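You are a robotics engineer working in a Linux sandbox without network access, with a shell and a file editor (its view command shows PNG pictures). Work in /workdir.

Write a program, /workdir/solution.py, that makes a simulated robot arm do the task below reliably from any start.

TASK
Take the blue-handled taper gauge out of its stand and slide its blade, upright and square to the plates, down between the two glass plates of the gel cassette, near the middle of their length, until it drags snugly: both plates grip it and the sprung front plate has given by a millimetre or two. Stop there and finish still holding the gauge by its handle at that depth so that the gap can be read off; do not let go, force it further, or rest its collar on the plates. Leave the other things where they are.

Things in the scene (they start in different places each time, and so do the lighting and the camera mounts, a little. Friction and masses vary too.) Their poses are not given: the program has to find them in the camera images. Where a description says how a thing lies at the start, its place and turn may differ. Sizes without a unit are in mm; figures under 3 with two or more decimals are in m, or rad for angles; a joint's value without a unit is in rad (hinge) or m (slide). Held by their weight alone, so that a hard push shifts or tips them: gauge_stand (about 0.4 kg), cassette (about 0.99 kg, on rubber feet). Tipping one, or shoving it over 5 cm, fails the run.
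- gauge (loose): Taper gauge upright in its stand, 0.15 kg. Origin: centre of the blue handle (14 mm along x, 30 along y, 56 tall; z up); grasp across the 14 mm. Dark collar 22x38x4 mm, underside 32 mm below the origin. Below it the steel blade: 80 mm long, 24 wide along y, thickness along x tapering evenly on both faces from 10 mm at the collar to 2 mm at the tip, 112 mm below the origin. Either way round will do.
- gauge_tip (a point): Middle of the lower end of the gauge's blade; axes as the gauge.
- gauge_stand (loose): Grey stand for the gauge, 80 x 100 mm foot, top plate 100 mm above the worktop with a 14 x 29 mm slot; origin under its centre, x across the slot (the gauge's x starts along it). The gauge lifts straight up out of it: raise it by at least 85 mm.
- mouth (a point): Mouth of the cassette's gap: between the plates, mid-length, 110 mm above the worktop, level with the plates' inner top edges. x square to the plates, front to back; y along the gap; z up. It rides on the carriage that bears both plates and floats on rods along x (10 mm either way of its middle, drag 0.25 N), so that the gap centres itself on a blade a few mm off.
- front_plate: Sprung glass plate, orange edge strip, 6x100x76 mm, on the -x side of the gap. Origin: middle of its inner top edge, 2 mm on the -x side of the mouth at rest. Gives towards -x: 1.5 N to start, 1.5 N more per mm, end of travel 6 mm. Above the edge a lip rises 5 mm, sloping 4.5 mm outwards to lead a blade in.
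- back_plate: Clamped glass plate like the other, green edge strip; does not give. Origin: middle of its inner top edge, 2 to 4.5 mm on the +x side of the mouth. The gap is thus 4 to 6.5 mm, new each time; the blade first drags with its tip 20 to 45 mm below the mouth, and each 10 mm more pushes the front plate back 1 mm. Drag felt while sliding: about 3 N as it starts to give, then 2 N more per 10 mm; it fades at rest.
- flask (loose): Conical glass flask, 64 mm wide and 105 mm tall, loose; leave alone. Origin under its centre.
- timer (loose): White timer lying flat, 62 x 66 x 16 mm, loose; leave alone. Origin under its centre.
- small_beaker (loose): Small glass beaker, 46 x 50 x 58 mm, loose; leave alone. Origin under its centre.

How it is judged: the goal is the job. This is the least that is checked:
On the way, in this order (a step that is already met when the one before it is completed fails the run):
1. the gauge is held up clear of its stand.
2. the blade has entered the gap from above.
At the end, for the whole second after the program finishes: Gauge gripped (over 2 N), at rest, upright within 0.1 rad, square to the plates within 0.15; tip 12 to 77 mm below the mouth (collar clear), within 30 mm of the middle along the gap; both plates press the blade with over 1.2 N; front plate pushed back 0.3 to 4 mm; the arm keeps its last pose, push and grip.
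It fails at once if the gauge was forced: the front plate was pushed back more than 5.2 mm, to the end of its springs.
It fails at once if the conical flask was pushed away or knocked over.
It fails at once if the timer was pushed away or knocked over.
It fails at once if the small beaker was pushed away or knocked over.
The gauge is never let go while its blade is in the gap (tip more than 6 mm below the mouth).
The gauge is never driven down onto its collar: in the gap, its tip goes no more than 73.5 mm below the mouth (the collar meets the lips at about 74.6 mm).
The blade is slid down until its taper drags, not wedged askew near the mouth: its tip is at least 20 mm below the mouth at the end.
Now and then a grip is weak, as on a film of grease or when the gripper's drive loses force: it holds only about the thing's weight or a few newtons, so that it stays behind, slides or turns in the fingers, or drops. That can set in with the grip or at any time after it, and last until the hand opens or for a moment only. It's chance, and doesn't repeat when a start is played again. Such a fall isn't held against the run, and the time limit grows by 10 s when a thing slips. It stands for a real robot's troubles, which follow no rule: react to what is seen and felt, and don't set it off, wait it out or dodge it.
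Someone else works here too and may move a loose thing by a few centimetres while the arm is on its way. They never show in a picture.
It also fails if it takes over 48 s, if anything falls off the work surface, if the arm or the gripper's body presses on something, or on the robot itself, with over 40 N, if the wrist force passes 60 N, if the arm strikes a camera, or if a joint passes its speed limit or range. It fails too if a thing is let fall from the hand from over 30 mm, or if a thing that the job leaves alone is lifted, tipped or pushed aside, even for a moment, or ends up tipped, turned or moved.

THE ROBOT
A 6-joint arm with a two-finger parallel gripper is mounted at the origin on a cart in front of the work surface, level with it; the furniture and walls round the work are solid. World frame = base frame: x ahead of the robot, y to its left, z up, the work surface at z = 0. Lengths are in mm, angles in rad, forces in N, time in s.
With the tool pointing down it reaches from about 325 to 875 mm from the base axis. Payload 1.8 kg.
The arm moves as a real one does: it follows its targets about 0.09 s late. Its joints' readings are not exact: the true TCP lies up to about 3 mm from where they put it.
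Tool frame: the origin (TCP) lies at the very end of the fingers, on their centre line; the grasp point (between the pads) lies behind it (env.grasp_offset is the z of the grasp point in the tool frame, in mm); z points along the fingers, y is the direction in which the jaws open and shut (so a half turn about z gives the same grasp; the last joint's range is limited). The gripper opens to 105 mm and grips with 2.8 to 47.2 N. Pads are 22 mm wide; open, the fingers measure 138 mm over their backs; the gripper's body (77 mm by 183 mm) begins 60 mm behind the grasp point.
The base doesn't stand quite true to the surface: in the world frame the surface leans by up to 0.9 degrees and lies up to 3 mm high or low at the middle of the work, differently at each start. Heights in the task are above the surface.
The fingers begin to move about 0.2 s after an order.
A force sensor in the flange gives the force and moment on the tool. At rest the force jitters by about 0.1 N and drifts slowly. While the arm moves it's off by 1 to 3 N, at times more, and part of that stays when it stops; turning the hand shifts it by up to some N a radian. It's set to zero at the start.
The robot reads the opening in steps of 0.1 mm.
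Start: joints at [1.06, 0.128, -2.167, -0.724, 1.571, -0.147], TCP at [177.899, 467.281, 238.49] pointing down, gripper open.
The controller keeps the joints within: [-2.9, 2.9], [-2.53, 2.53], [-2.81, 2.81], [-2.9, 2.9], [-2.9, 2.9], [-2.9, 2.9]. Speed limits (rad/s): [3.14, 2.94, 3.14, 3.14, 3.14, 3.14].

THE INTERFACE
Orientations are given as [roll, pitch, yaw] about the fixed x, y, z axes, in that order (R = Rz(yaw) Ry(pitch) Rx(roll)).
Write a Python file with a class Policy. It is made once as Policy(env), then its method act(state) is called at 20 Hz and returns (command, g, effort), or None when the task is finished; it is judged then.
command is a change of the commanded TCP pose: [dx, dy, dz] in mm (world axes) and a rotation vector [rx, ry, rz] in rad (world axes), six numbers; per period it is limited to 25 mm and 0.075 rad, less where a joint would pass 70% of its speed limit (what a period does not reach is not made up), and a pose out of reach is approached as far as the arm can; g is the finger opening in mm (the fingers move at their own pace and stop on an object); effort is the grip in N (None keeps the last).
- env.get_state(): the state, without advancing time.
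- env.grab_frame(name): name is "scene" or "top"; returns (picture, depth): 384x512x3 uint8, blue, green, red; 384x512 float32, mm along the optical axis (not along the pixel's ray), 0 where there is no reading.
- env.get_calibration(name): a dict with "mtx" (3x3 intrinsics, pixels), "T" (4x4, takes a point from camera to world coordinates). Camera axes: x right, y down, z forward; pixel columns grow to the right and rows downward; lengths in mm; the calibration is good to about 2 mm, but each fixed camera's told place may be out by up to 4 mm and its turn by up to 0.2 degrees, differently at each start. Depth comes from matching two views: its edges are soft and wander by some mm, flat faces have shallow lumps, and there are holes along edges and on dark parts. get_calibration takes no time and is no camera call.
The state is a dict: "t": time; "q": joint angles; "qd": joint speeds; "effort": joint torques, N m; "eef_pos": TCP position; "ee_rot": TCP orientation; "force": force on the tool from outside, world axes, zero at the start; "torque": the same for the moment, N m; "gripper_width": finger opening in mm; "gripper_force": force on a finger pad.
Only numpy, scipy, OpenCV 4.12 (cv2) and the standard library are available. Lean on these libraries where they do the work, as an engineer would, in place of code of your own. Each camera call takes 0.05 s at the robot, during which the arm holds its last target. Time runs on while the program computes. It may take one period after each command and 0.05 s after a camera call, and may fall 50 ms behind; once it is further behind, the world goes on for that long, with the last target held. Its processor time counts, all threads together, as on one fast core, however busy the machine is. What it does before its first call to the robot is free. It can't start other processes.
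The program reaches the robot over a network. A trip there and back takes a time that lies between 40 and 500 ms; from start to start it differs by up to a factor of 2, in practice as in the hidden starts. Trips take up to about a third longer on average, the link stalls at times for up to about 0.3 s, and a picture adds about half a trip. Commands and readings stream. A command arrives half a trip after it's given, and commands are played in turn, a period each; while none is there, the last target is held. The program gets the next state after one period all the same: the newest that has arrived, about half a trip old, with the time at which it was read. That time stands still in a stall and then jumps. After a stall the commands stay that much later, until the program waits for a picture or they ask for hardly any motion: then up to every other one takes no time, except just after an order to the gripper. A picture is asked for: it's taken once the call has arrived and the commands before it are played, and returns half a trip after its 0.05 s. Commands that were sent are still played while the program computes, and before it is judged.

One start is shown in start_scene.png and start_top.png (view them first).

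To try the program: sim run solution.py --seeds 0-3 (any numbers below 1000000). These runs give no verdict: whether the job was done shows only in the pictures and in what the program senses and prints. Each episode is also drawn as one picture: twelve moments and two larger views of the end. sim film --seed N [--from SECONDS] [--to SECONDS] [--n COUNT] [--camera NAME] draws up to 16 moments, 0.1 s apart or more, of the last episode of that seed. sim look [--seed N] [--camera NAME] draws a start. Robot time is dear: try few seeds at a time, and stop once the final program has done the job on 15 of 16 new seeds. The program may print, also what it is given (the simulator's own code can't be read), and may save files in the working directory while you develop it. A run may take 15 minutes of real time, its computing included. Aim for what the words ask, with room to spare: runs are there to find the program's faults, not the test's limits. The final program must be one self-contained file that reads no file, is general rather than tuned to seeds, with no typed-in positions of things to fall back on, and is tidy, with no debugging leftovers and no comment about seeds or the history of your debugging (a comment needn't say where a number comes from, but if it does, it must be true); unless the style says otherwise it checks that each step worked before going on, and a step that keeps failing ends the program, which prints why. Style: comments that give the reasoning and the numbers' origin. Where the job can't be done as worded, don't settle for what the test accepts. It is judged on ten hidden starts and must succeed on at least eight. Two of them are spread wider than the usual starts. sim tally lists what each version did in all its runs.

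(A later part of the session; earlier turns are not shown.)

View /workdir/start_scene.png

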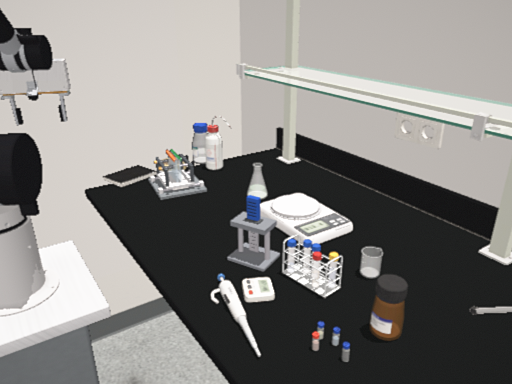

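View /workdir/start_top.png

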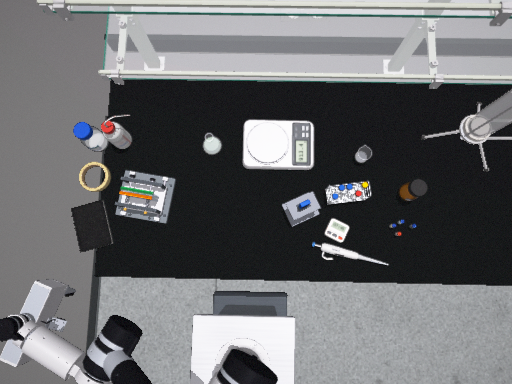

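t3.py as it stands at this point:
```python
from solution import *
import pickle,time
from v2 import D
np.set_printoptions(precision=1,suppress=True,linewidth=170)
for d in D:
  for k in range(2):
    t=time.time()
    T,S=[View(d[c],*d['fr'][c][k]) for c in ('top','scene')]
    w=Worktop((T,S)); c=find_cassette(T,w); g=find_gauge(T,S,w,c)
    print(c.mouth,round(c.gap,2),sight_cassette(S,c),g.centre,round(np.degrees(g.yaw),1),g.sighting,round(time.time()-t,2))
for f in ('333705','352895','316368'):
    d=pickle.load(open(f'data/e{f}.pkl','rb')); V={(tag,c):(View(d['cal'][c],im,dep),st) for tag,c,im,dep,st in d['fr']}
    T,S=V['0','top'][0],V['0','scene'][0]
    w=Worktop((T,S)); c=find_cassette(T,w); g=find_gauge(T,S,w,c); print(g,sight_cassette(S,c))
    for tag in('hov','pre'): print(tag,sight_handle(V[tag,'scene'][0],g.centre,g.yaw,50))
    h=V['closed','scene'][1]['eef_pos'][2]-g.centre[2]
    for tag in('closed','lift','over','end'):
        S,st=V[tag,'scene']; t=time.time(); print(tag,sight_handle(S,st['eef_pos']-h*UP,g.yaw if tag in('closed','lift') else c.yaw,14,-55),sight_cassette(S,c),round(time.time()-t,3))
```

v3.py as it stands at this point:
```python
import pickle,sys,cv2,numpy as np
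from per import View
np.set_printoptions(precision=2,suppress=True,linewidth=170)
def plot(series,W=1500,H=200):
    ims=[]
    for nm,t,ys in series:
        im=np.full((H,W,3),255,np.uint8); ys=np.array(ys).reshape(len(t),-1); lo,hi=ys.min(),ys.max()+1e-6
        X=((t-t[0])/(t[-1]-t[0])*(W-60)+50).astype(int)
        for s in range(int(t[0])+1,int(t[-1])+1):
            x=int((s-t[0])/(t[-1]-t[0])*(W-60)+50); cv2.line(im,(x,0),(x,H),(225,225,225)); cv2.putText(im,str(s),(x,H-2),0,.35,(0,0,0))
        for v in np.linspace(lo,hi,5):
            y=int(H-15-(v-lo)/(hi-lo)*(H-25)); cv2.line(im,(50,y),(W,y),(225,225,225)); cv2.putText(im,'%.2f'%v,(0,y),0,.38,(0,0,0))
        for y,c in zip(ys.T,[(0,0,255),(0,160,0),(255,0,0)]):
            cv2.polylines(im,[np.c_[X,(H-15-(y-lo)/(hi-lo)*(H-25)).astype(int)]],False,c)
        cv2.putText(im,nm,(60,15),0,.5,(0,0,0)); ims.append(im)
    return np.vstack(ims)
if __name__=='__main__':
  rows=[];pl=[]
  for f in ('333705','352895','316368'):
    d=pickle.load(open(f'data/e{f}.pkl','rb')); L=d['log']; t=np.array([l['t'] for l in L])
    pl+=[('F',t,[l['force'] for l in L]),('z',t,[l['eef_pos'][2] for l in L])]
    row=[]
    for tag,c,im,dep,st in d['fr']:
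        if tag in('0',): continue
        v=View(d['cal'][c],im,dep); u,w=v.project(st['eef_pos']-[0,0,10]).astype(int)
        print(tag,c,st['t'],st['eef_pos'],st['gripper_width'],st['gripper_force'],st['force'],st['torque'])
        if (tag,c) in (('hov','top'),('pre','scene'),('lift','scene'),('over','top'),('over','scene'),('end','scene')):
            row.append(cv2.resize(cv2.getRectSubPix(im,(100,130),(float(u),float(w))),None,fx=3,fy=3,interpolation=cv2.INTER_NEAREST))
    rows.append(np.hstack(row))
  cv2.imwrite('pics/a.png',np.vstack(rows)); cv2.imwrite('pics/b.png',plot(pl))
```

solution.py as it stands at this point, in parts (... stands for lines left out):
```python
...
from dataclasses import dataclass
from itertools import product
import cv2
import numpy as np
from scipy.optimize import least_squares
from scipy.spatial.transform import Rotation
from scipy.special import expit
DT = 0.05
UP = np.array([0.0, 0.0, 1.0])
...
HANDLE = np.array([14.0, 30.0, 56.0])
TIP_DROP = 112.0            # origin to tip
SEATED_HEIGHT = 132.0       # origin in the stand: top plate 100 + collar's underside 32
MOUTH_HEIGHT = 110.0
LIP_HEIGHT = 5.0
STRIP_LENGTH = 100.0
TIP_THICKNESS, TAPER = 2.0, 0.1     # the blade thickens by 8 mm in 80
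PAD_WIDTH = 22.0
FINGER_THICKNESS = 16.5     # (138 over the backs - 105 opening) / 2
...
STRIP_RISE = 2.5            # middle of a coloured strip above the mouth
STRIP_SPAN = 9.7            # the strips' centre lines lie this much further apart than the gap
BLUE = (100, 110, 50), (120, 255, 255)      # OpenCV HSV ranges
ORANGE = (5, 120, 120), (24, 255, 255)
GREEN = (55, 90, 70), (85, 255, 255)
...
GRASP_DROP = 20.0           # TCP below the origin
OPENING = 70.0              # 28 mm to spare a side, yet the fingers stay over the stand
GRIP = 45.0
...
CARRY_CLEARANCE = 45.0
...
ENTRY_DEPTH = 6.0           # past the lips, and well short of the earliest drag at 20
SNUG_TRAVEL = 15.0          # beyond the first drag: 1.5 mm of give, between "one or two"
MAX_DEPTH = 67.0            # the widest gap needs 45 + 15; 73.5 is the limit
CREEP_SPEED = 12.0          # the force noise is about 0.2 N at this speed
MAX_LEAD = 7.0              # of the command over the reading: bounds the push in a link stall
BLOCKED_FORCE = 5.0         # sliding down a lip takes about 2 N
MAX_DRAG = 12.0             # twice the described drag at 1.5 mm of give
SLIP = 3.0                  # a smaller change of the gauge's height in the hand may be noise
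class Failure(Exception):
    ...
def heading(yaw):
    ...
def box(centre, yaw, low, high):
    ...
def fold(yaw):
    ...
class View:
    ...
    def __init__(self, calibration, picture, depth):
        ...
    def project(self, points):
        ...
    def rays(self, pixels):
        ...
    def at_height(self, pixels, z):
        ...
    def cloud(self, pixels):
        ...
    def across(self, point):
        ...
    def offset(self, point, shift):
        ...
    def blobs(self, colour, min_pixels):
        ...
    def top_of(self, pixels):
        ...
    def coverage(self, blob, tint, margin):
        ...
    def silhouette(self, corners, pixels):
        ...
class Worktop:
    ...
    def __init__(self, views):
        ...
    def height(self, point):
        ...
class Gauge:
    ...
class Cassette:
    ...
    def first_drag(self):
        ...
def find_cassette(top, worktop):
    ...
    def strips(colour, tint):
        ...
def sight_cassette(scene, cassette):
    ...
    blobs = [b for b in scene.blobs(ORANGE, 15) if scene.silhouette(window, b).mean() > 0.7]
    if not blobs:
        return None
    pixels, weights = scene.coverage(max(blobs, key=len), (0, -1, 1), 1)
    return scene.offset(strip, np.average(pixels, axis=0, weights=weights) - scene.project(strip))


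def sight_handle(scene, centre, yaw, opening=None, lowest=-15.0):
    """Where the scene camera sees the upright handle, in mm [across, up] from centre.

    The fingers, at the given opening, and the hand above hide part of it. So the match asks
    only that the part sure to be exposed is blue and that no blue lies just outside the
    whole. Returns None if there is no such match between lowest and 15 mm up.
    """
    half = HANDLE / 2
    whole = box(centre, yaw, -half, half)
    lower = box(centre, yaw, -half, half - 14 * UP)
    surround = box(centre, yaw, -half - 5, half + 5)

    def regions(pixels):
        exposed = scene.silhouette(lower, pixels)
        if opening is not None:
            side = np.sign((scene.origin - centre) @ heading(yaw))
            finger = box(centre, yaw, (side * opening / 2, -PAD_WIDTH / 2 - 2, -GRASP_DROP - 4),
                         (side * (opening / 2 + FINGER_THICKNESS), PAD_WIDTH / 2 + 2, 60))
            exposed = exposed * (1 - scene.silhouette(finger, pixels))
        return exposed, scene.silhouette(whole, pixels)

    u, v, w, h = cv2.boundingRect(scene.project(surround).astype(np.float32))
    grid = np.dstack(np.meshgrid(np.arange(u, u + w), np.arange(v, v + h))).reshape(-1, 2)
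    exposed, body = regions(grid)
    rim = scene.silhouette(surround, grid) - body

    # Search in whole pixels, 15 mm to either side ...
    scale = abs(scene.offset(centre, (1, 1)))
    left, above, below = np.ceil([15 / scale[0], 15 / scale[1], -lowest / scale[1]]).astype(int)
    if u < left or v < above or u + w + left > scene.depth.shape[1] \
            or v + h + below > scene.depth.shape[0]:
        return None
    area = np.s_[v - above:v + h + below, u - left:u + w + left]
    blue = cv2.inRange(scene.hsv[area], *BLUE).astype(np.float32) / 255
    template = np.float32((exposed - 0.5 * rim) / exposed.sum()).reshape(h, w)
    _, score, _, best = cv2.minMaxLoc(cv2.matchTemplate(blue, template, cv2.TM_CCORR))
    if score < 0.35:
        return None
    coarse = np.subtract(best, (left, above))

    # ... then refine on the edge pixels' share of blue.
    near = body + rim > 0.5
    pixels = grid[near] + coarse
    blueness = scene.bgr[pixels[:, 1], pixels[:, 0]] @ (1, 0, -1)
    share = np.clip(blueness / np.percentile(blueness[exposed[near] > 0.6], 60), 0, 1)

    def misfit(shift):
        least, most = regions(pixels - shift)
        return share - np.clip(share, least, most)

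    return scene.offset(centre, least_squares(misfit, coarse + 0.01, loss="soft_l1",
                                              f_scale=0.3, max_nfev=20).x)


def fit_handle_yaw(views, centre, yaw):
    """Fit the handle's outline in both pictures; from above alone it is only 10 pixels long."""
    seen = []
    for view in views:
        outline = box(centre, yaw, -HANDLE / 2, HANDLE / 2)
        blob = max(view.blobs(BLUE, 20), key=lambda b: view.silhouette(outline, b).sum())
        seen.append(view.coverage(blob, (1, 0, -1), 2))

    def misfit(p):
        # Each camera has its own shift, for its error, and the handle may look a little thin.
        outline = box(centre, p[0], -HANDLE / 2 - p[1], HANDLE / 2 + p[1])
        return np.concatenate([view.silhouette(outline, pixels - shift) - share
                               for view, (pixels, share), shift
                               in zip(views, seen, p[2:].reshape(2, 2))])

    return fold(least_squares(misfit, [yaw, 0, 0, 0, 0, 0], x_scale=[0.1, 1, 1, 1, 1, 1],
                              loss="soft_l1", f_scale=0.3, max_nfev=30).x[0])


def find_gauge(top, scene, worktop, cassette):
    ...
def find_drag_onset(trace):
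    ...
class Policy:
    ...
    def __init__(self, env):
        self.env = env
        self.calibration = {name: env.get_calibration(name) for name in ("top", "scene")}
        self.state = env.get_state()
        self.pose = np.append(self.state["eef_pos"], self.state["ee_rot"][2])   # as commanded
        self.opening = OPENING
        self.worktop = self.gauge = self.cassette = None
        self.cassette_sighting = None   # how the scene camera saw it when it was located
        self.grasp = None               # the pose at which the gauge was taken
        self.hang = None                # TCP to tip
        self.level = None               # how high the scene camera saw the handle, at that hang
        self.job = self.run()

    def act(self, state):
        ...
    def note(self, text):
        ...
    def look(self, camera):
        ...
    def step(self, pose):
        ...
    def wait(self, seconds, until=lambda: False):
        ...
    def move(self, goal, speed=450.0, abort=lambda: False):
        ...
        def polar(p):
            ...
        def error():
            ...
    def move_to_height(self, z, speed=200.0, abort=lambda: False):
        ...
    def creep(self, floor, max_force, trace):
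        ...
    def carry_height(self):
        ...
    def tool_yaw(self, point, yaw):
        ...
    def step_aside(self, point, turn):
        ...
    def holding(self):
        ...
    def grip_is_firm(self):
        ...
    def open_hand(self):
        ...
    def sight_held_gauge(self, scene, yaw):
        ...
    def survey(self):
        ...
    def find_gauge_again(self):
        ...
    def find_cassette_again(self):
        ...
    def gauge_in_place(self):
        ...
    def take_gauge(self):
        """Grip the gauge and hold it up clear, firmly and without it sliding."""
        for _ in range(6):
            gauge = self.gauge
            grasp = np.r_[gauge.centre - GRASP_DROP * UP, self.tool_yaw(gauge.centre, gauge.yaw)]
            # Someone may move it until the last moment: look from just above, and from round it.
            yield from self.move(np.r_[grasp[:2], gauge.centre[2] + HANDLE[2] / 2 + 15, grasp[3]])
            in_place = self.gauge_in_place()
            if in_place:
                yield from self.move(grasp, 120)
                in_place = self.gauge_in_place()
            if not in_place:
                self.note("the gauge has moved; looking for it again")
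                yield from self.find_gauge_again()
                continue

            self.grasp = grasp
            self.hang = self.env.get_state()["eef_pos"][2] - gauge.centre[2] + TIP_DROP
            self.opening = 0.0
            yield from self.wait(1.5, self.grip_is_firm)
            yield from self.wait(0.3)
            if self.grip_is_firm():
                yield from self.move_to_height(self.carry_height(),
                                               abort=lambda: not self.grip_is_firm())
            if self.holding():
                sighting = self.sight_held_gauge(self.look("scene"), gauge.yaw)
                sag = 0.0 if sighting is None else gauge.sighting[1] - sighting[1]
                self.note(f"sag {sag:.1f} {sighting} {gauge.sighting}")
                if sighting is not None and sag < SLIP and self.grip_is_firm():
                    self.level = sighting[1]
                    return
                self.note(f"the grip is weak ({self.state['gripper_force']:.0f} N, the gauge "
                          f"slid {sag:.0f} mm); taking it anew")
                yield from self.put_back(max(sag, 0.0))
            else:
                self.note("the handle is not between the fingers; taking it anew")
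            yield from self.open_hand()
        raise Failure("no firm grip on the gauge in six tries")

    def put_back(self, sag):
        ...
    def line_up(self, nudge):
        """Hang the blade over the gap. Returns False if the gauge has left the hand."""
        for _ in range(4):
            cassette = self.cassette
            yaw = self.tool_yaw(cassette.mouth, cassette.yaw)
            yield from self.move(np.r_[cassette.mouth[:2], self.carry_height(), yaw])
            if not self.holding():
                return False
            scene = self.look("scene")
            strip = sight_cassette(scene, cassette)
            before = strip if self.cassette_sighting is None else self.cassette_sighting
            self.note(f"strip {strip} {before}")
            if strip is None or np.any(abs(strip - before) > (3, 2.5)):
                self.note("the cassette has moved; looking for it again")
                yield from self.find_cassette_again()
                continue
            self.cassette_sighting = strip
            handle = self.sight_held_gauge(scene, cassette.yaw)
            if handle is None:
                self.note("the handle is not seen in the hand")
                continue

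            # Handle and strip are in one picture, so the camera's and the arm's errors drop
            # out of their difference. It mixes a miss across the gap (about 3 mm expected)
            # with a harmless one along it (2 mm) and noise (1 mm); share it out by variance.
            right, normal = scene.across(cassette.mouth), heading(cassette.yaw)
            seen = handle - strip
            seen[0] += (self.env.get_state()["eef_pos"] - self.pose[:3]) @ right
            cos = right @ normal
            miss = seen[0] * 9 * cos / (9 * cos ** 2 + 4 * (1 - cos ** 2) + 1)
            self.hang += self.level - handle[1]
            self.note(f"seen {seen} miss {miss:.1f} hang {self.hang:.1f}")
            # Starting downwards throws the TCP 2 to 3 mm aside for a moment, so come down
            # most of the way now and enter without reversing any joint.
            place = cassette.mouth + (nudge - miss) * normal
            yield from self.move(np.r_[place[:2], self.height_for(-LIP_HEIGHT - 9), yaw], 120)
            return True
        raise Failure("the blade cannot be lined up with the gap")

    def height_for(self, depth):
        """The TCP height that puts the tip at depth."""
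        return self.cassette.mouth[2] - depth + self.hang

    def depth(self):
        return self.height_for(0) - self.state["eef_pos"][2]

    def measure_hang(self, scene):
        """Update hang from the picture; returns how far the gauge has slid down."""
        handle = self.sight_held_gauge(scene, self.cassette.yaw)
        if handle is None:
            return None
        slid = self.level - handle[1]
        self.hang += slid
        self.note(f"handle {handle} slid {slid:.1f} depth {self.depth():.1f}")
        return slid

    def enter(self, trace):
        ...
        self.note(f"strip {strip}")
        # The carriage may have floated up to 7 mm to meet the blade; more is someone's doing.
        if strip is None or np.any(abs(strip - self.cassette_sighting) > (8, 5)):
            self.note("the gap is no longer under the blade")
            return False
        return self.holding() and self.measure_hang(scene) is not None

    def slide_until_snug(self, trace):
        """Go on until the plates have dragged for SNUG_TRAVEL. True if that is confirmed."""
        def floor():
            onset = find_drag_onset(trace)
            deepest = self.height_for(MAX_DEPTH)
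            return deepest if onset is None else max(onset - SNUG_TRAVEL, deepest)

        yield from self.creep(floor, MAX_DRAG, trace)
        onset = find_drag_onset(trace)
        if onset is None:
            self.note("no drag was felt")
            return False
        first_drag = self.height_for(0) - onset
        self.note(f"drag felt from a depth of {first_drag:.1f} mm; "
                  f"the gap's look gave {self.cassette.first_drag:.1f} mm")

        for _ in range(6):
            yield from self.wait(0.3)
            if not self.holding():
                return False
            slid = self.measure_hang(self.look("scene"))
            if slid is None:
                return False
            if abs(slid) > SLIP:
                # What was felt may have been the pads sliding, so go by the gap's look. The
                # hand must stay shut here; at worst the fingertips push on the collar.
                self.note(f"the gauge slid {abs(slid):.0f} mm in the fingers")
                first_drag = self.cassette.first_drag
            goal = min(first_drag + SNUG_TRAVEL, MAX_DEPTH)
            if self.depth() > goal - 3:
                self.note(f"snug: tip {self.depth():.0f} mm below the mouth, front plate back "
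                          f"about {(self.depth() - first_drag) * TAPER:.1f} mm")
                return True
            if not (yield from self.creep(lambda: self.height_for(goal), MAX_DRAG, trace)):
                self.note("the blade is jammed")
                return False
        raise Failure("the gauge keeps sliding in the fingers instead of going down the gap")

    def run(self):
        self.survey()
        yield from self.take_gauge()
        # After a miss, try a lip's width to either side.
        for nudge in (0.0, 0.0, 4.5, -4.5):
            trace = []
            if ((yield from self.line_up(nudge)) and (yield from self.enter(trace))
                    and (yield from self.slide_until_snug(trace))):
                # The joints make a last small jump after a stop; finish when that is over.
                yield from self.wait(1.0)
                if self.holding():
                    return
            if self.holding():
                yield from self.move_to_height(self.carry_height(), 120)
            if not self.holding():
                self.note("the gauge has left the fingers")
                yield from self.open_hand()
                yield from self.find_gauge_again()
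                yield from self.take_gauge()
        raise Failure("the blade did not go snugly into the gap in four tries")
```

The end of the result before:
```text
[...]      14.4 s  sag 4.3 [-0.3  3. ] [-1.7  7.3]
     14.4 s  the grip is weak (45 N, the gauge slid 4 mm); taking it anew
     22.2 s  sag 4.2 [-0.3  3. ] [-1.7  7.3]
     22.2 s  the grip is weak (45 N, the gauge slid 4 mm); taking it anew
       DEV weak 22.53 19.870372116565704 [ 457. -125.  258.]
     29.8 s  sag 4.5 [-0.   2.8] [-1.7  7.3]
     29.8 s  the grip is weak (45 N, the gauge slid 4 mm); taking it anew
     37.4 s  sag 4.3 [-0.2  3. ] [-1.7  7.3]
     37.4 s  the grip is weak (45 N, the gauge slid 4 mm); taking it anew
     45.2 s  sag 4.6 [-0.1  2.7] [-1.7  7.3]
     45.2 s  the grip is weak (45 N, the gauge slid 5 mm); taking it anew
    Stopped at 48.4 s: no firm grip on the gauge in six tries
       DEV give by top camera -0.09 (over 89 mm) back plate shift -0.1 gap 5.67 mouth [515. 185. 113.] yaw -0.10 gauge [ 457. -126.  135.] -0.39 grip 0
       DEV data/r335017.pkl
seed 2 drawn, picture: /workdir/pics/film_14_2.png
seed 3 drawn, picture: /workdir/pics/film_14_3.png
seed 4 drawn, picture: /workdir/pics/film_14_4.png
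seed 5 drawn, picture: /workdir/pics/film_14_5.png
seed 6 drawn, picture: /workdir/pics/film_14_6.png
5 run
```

```bash
cd /workdir; cat > v5.py <<'E'
import sys,pickle
from solution import *
rows=[]
for f in sys.argv[1:]:
    d=pickle.load(open(f'data/r{f}.pkl','rb'))
    T,S=[View(d['cal'][x[0]],x[1],x[2]) for x in d['fr'][:2]]
    w=Worktop((T,S)); c=find_cassette(T,w); g=find_gauge(T,S,w,c); row=[]
    for cam,im,dep,st,pose,hang in [x for x in d['fr'] if x[0]=='scene'][:7]:
        v=View(d['cal'][cam],im,dep); held=st['gripper_width']<20
        ce=st['eef_pos']+20*UP if held else g.centre; yaw=pose[3]-np.pi/2 if held else g.yaw
        s=sight_handle(v,ce,yaw,14 if held else (70 if row else None),-55 if held else -15)
        u=v.project(ce).round().astype(int); Z=7
        cr=cv2.resize(im[u[1]-26:u[1]+26,u[0]-17:u[0]+17],None,fx=Z,fy=Z,interpolation=cv2.INTER_NEAREST)
        if s is not None:
            P=(v.project(box(ce+s@[v.across(ce),UP],yaw,-HANDLE/2,HANDLE/2))-u+(17.5,26.5))*Z
            cv2.polylines(cr,[cv2.convexHull(P.astype(np.int32))],True,(0,255,255)); cv2.putText(cr,str(s.round(1)),(0,15),0,.55,(0,0,255),2)
        row.append(cr)
    row+=[row[0]*0]*(7-len(row)); rows.append(np.hstack(row))
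cv2.imwrite('pics/a.png',np.vstack(rows))
E
python3 v5.py 314584 311560 335017
```

View /workdir/pics/a.png

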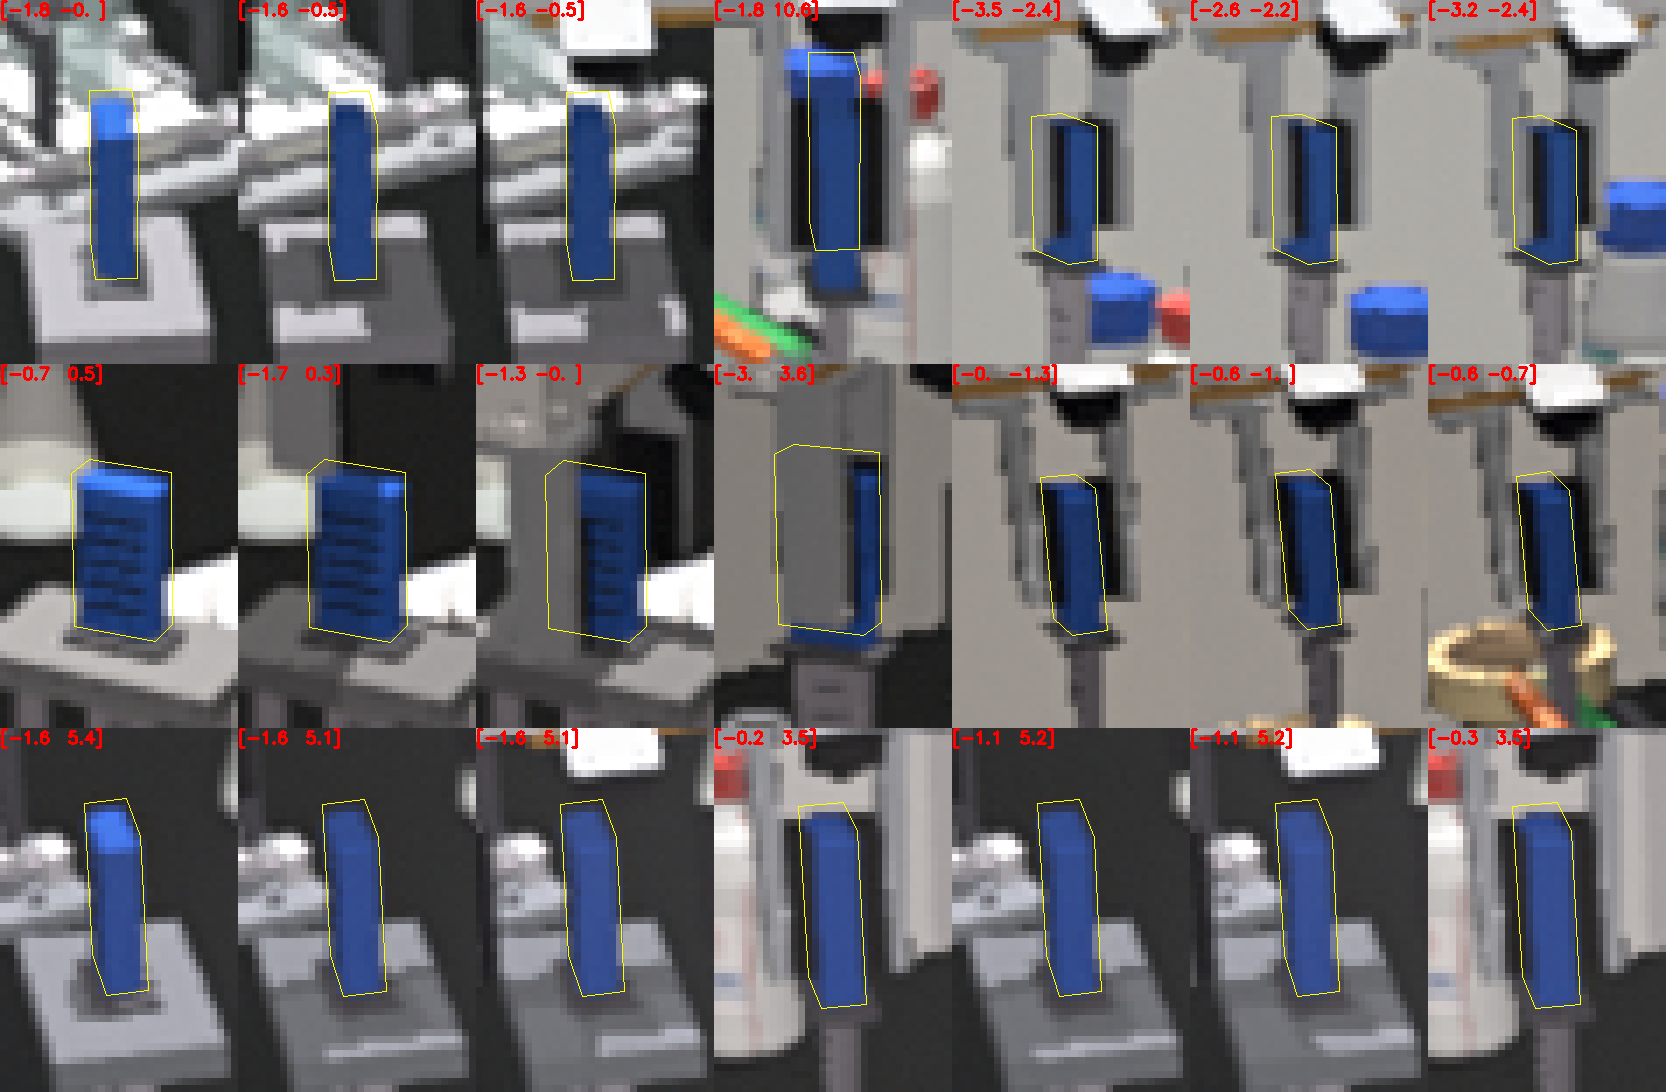

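```bash
cd /workdir; cat > e2.py <<'E'
exec(open('ed.py').read())
between('def sight_handle','def fit_handle_yaw','''def sight_handle(scene, centre, yaw, opening=None, lowest=-15.0):
    """Where the scene camera sees the upright handle, in mm [across, up] from centre.

    A finger, at the given opening, may hide part of it. So the match asks only that the part
    sure to be exposed is blue and that no blue lies just outside the whole. The height comes
    from the lower edge alone: the dark collar frames that, whereas the top may merge with a
    blue thing behind it. Returns None if nothing matches between lowest and 15 mm up.
    """
    half = HANDLE / 2 - (0.8, 0.8, 0)       # its rounded edges make it look this much thinner
    column = box(centre, yaw, -half, half + 30 * UP)
    foot = box(centre, yaw, -half, half - 46 * UP)
    stem = box(centre, yaw, -half, half - 16 * UP)

    def regions(pixels):
        """How blue each pixel is at least and at most."""
        least = scene.silhouette(column, pixels)
        most = least.copy()
        if opening is not None:
            side = np.sign((scene.origin - centre) @ heading(yaw))
            finger = box(centre, yaw, (side * opening / 2, -PAD_WIDTH / 2 - 2, -GRASP_DROP - 2),
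                         (side * (opening / 2 + FINGER_THICKNESS), PAD_WIDTH / 2 + 2, 90))
            least *= 1 - scene.silhouette(finger, pixels)
        return least, most

    window = box(centre, yaw, -half - (4, 4, 5), half + (4, 4, -16))
    u, v, w, h = cv2.boundingRect(scene.project(window).astype(np.float32))
    grid = np.dstack(np.meshgrid(np.arange(u, u + w), np.arange(v, v + h))).reshape(-1, 2)
    least, most = regions(grid)
    exposed = least * scene.silhouette(stem, grid)
    rim = scene.silhouette(window, grid) * (1 - most)
    collar = scene.silhouette(foot - 6 * UP, grid) * (1 - most)
    template = exposed / exposed.sum() - 0.5 * (rim / rim.sum() + collar / collar.sum())

    # Search in whole pixels, 15 mm to either side ...
    scale = abs(scene.offset(centre, (1, 1)))
    left, above, below = np.ceil([15 / scale[0], 15 / scale[1], -lowest / scale[1]]).astype(int)
    rows, columns = scene.depth.shape
    if u < left or v < above or u + w + left > columns or v + h + below > rows:
        return None
    blue = cv2.inRange(scene.hsv[v - above:v + h + below, u - left:u + w + left], *BLUE)
    scores = cv2.matchTemplate(np.float32(blue / 255), np.float32(template).reshape(h, w),
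                               cv2.TM_CCORR)
    _, score, _, best = cv2.minMaxLoc(scores)
    if score < 0.35:
        return None
    coarse = np.subtract(best, (left, above))

    # ... then refine on the edge pixels' share of blue.
    inside = scene.silhouette(window, grid) > 0.5
    pixels = grid[inside]
    blueness = scene.bgr[pixels[:, 1] + coarse[1], pixels[:, 0] + coarse[0]] @ (1, 0, -1)
    share = np.clip(blueness / max(np.median(blueness[exposed[inside] > 0.5]), 20), 0, 1)

    def misfit(shift):
        return share - np.clip(share, *regions(pixels - shift))

    fine = least_squares(misfit, (0, 0), loss="soft_l1", f_scale=0.3, max_nfev=20).x
    return scene.offset(centre, coarse + fine)


''')
rep('''        for _ in range(6):
            gauge = self.gauge''','''        round_it = False
        for _ in range(6):
            gauge = self.gauge''')
between('            yield from self.move(np.r_[grasp[:2], gauge','            if in_place:','''            if not round_it:
                above = gauge.centre[2] + HANDLE[2] / 2 + 15
                yield from self.move(np.r_[grasp[:2], above, grasp[3]])
            in_place = round_it or self.gauge_in_place()
            round_it = False
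''')
rep('''sag < SLIP and self.grip_is_firm():
                    self.level = sighting[1]
''','''sag < 2 * SLIP and self.grip_is_firm():
''')
rep('''            yield from self.open_hand()
        raise Failure("no firm''','''            yield from self.open_hand()
            round_it = self.pose[2] < gauge.centre[2]
        raise Failure("no firm''')
rep('''        self.level = None               # how high the scene camera saw the handle, at that hang
''','')
s=s.replace('self.level','self.gauge.sighting[1]')
open('solution.py','w').write(s)
E
python3 e2.py; python3 v5.py 314584 311560 335017; python3 t3.py
```

View /workdir/pics/a.png

```text
[537.2 214.8 109.7] 5.28 [-2.8 -6.2] [411.1 -89.7 129.1] -22.8 [-1.7 -0.6] 0.05
[537.2 214.7 109.8] 5.29 [-2.8 -6.3] [411.1 -89.7 129.2] -22.8 [-1.7 -0.8] 0.05
[537.6 120.8 116. ] 6.28 [-1.5 -0.9] [ 468.9 -160.1  135.3] 21.7 [-1.1  1. ] 0.05
[537.6 120.8 116.1] 6.3 [-1.5 -1. ] [ 468.9 -160.1  135.3] 21.8 [-1.1  1. ] 0.05
[514.8 250.5 111.5] 5.54 [ 3.6 -4.4] [ 532.8 -152.3  132.4] -27.7 [2.6 0.5] 0.05
[514.9 250.6 111.3] 5.58 [ 3.9 -4.3] [ 532.8 -152.3  132.3] -27.7 [2.6 0.5] 0.05
[525.4 258.1 115.5] 5.78 [-6.7 -5.3] [ 499.5 -146.8  131.8] 7.7 [-3.4 -1.4] 0.04
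[525.4 258.2 115.4] 5.76 [-6.7 -5.3] [ 499.5 -146.8  131.7] 7.8 [-3.4 -1.4] 0.04
[489.7 299.  110.8] 4.86 [-2.2 -1.1] [538.5  -9.3 133. ] -3.1 [-0.7  3. ] 0.05
[489.7 298.9 111.1] 4.84 [-2.2 -1.3] [538.4  -9.4 133.2] -3.3 [-0.7  2.9] 0.04
[467.1 183.8 113.7] 4.68 [-1.8 -3. ] [ 526.9 -140.8  131.4] 31.0 [-0.6 -0.2] 0.04
[467.1 183.8 113.6] 4.67 [-1.6 -3.1] [ 526.8 -140.7  131.5] 30.8 [-0.5 -0.2] 0.04
Gauge(centre=array([ 468.9, -160.1,  135.3]), yaw=np.float64(0.3787581292589228), sighting=array([-1.1,  1. ]), in_stand=np.True_) [-1.5 -0.9]
hov [-1.2  1.1]
pre [-0.8  1.1]
closed [1.5 3.3] [-2.9  0.6] 0.008
lift [1.5 3.4] [-1.5 -0.9] 0.008
over [3.  4.5] [-1.9 -0.1] 0.007
end [2.8 4.4] [ 1.  -0.1] 0.006
Gauge(centre=array([ 532.8, -152.3,  132.3]), yaw=np.float64(-0.482188565198975), sighting=array([2.6, 0.5]), in_stand=np.True_) [ 3.9 -4.3]
hov [2.7 0.5]
pre [2.7 0.5]
closed [3.9 1.9] [ 4.4 -4.6] 0.01
lift [3.3 2.3] [ 3.9 -4.3] 0.009
over [3.  3.5] [ 4.4 -4.8] 0.009
end [3.1 3.4] [ 3.  -4.6] 0.008
Gauge(centre=array([ 499.5, -146.8,  131.8]), yaw=np.float64(0.13428165712210283), sighting=array([-3.4, -1.4]), in_stand=np.True_) [-6.6 -5.3]
hov [-3.6 -1.4]
pre [-3.2 -1.5]
closed [-2.3 -0.1] [-6.6 -5.3] 0.007
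lift None [-6.6 -5.3] 0.002
over None [-6.7 -5.2] 0.002
end None [12.1 -5.2] 0.002
```

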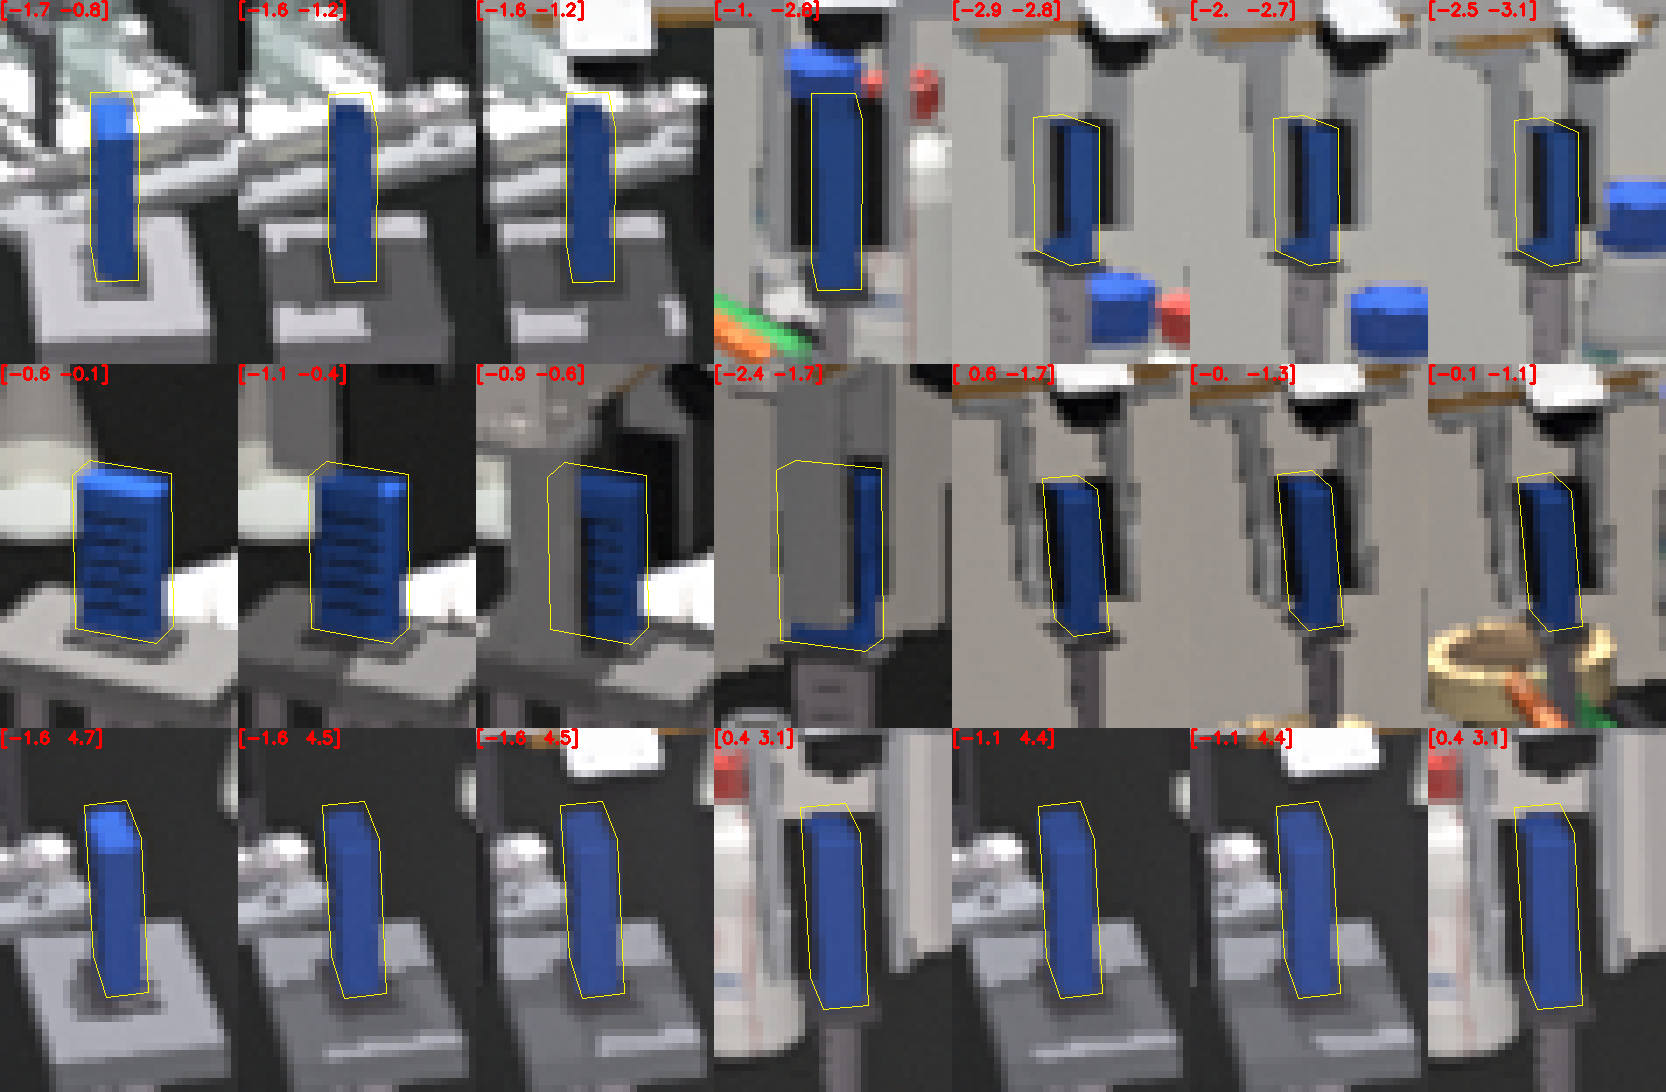

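```bash
cd /workdir; cat > e3.py <<'E'
exec(open('ed.py').read())
between('    def measure_hang','    def slide_until_snug','''    def check_blade(self):
        """Look at the blade in the gap and update hang.

        Returns how far the gauge has slid down in the fingers since the last look, or None
        if it is not held between the plates.
        """
        scene = self.look("scene")
        strip = sight_cassette(scene, self.cassette)
        # The carriage floats up to 7 mm to meet the blade; more is someone's doing.
        if strip is None or np.any(abs(strip - self.cassette_sighting) > (9, 5)):
            self.note("the gap is no longer round the blade")
            return None
        handle = self.sight_held_gauge(scene, self.cassette.yaw) if self.holding() else None
        if handle is None:
            self.note("the handle is not seen in the hand")
            return None
        slid = self.gauge.sighting[1] - handle[1]
        self.hang += slid
        self.note(f"DBG strip {strip} handle {handle} slid {slid:.1f} depth {self.depth():.1f}")
        return slid

    def enter(self, trace):
        """Lower the tip past the lips. True if it is then between the plates."""
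        if not (yield from self.creep(lambda: self.height_for(ENTRY_DEPTH), BLOCKED_FORCE, trace)):
            self.note(f"the tip is blocked at a depth of {self.depth():.0f} mm")
            return False
        return self.check_blade() is not None

''')
between('''            if not self.holding():
                return False
            slid = self.measure''','            if slid is None','            slid = self.check_blade()\n')
rep('''            goal = min(first_drag''','''            elif not 12 < first_drag < 53:      # 20 to 45, with room for the error in height
                self.note("that was not the taper's drag")
                return False
            goal = min(first_drag''')
for k in ('sag {sag','strip {strip} {before','seen {seen'): rep('self.note(f"'+k,'self.note(f"DBG '+k)
open('solution.py','w').write(s)
E
python3 e3.py; cat solution.py devtail.py > dev.py; sim run dev.py --seeds 6-11 | grep -v drawn
```

```text
seed 6: ran (17.78 s, 0.05 s of it while the program computed)
  peaks (forces smoothed over 0.04 s; joint_speed as a share of its limit): {'wrist_N': 5.55, 'joint_speed': 0.29}
  printed:
      6.7 s  DBG sag 2.3 [0.4 2.4] [-1.6  4.7]
      8.2 s  DBG strip [-2.6  0.1] [-2.6  0.3]
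      8.2 s  DBG seen [3.6 2.6] miss 3.3 hang 93.3
     10.8 s  DBG strip [-3.5 -0.6] handle [0.1 5.2] slid -0.5 depth 3.8
     14.7 s  drag felt from a depth of 35.1 mm; the gap's look gave 36.7 mm
     15.1 s  DBG strip [-5.5  0.1] handle [0.1 4.6] slid 0.1 depth 49.4
     15.1 s  snug: tip 49 mm below the mouth, front plate back about 1.4 mm
       DEV give by top camera 1.43 (over 8 mm) back plate shift -1.7 gap 5.67 mouth [515. 185. 113.] yaw -0.10 gauge [ 457. -126.  135.] -0.39 grip 45
       DEV data/r335017.pkl
seed 7: ran (18.81 s, 0.05 s of it while the program computed)
  peaks (forces smoothed over 0.04 s; joint_speed as a share of its limit): {'wrist_N': 3.11, 'joint_speed': 0.35}
  printed:
      6.6 s  DBG sag 1.2 [-1.1 -2.3] [-1.6 -1.1]
      8.5 s  DBG strip [-1.1 -6.7] [-1.5 -4.8]
      8.5 s  DBG seen [2.7 5.2] miss 2.4 hang 91.6
     11.2 s  DBG strip [-1.2 -6.8] handle [ 0.3 -0.6] slid -0.4 depth 3.6
     15.8 s  drag felt from a depth of 39.8 mm; the gap's look gave 40.2 mm
     16.1 s  DBG strip [-3.1 -6.6] handle [ 0.3 -1.2] slid 0.1 depth 54.2
     16.1 s  snug: tip 54 mm below the mouth, front plate back about 1.4 mm
       DEV give by top camera 1.80 (over 18 mm) back plate shift -0.2 gap 6.02 mouth [449. 284. 116.] yaw -0.22 gauge [ 450. -127.  132.] -0.07 grip 45
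       DEV data/r327658.pkl
seed 8: ran (30.95 s)
  peaks (forces smoothed over 0.04 s; joint_speed as a share of its limit): {'wrist_N': 3.78, 'joint_speed': 0.35}; upsets: ['cassette was moved 16 mm at 11.8 s']
  printed:
      6.8 s  DBG sag 1.9 [0.1 2.5] [-0.   4.4]
      8.2 s  DBG strip [ 1.1 -1.3] [ 1.2 -1.5]
      8.2 s  DBG seen [-0.8  4.8] miss -0.6 hang 92.1
     10.9 s  DBG strip [ 1.2 -1.2] handle [0.1 4.6] slid -0.2 depth 4.3
     16.3 s  no drag was felt
     18.4 s  DBG strip [3.1 5.4] [ 1.1 -1.3]
     18.4 s  the cassette has moved; looking for it again
     21.7 s  DBG strip [ 0.6 -1.1] [ 0.6 -1.1]
     21.7 s  DBG seen [0.3 5. ] miss 0.3 hang 92.4
     24.4 s  DBG strip [ 0.8 -1. ] handle [-0.2  5. ] slid -0.6 depth 3.4
     27.9 s  drag felt from a depth of 28.7 mm; the gap's look gave 31.6 mm
     28.2 s  DBG strip [ 0.4 -1.4] handle [0.5 3.9] slid 0.4 depth 43.4
     28.2 s  snug: tip 43 mm below the mouth, front plate back about 1.5 mm
       DEV give by top camera 1.51 (over 26 mm) back plate shift 0.1 gap 5.16 mouth [606. 155. 108.] yaw 0.23 gauge [ 450. -112.  131.] -0.11 grip 45
       DEV data/r317434.pkl
seed 9: ran (18.12 s)
  peaks (forces smoothed over 0.04 s; joint_speed as a share of its limit): {'wrist_N': 7.77, 'joint_speed': 0.35}
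  printed:
      6.3 s  DBG sag 0.4 [-1.4  0.5] [-4.3  0.9]
      7.9 s  DBG strip [-8.4 -2.2] [-8.7 -1.8]
      7.9 s  DBG seen [8.3 4.9] miss 7.4 hang 89.5
     10.6 s  DBG strip [-8.2 -2.1] handle [-1.6  1.2] slid -0.3 depth 3.7
     15.0 s  drag felt from a depth of 39.9 mm; the gap's look gave 44.6 mm
     15.3 s  DBG strip [-8.8 -2.5] handle [-1.   0.4] slid 0.5 depth 54.7
     15.3 s  snug: tip 55 mm below the mouth, front plate back about 1.5 mm
       DEV give by top camera 1.10 (over 21 mm) back plate shift -0.5 gap 6.46 mouth [461. 285. 111.] yaw 0.22 gauge [484. -27. 134.] -0.08 grip 41
       DEV data/r321773.pkl
seed 10: ran (17.33 s)
  peaks (forces smoothed over 0.04 s; joint_speed as a share of its limit): {'wrist_N': 6.2, 'joint_speed': 0.51}
  printed:
      6.7 s  DBG sag 0.3 [0.3 4.4] [-0.4  4.7]
      8.3 s  DBG strip [ 1.3 -0.6] [ 1.  -0.1]
      8.3 s  DBG seen [0.7 5. ] miss 0.7 hang 91.5
     11.1 s  DBG strip [ 1.3 -0.9] handle [1.5 5.7] slid -0.9 depth 3.3
     14.2 s  drag felt from a depth of 22.7 mm; the gap's look gave 25.9 mm
     14.5 s  DBG strip [ 1.  -2.2] handle [1.5 4.8] slid -0.1 depth 36.8
     14.5 s  snug: tip 37 mm below the mouth, front plate back about 1.4 mm
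       DEV give by top camera 1.11 (over 33 mm) back plate shift -0.3 gap 4.59 mouth [630. 230. 113.] yaw -0.28 gauge [441.  28. 135.] 0.41 grip 45
       DEV data/r338142.pkl
seed 11: ran (21.24 s)
  peaks (forces smoothed over 0.04 s; joint_speed as a share of its limit): {'wrist_N': 5.7, 'joint_speed': 0.48}
  printed:
       DEV weak 5.37 13.239705115556717 [ 414. -128.  111.]
      5.4 s  DBG sag 2.1 [-3.2 -3. ] [-0.1 -0.9]
      5.4 s  the grip is weak (12 N, the gauge slid 2 mm); taking it anew
      9.2 s  DBG sag 0.4 [-4.2 -1.4] [-0.1 -0.9]
     10.8 s  DBG strip [ 0.8 -3.9] [ 0.8 -3.9]
     10.8 s  DBG seen [-2.8  3.3] miss -2.5 hang 92.8
     13.5 s  DBG strip [ 0.6 -4. ] handle [-2.6 -1.1] slid 0.2 depth 4.6
     18.1 s  drag felt from a depth of 42.6 mm; the gap's look gave 45.0 mm
     18.5 s  DBG strip [-1.6 -4. ] handle [-2.8 -0.8] slid -0.1 depth 56.7
     18.5 s  snug: tip 57 mm below the mouth, front plate back about 1.4 mm
       DEV data/r305077.pkl
6 run
```

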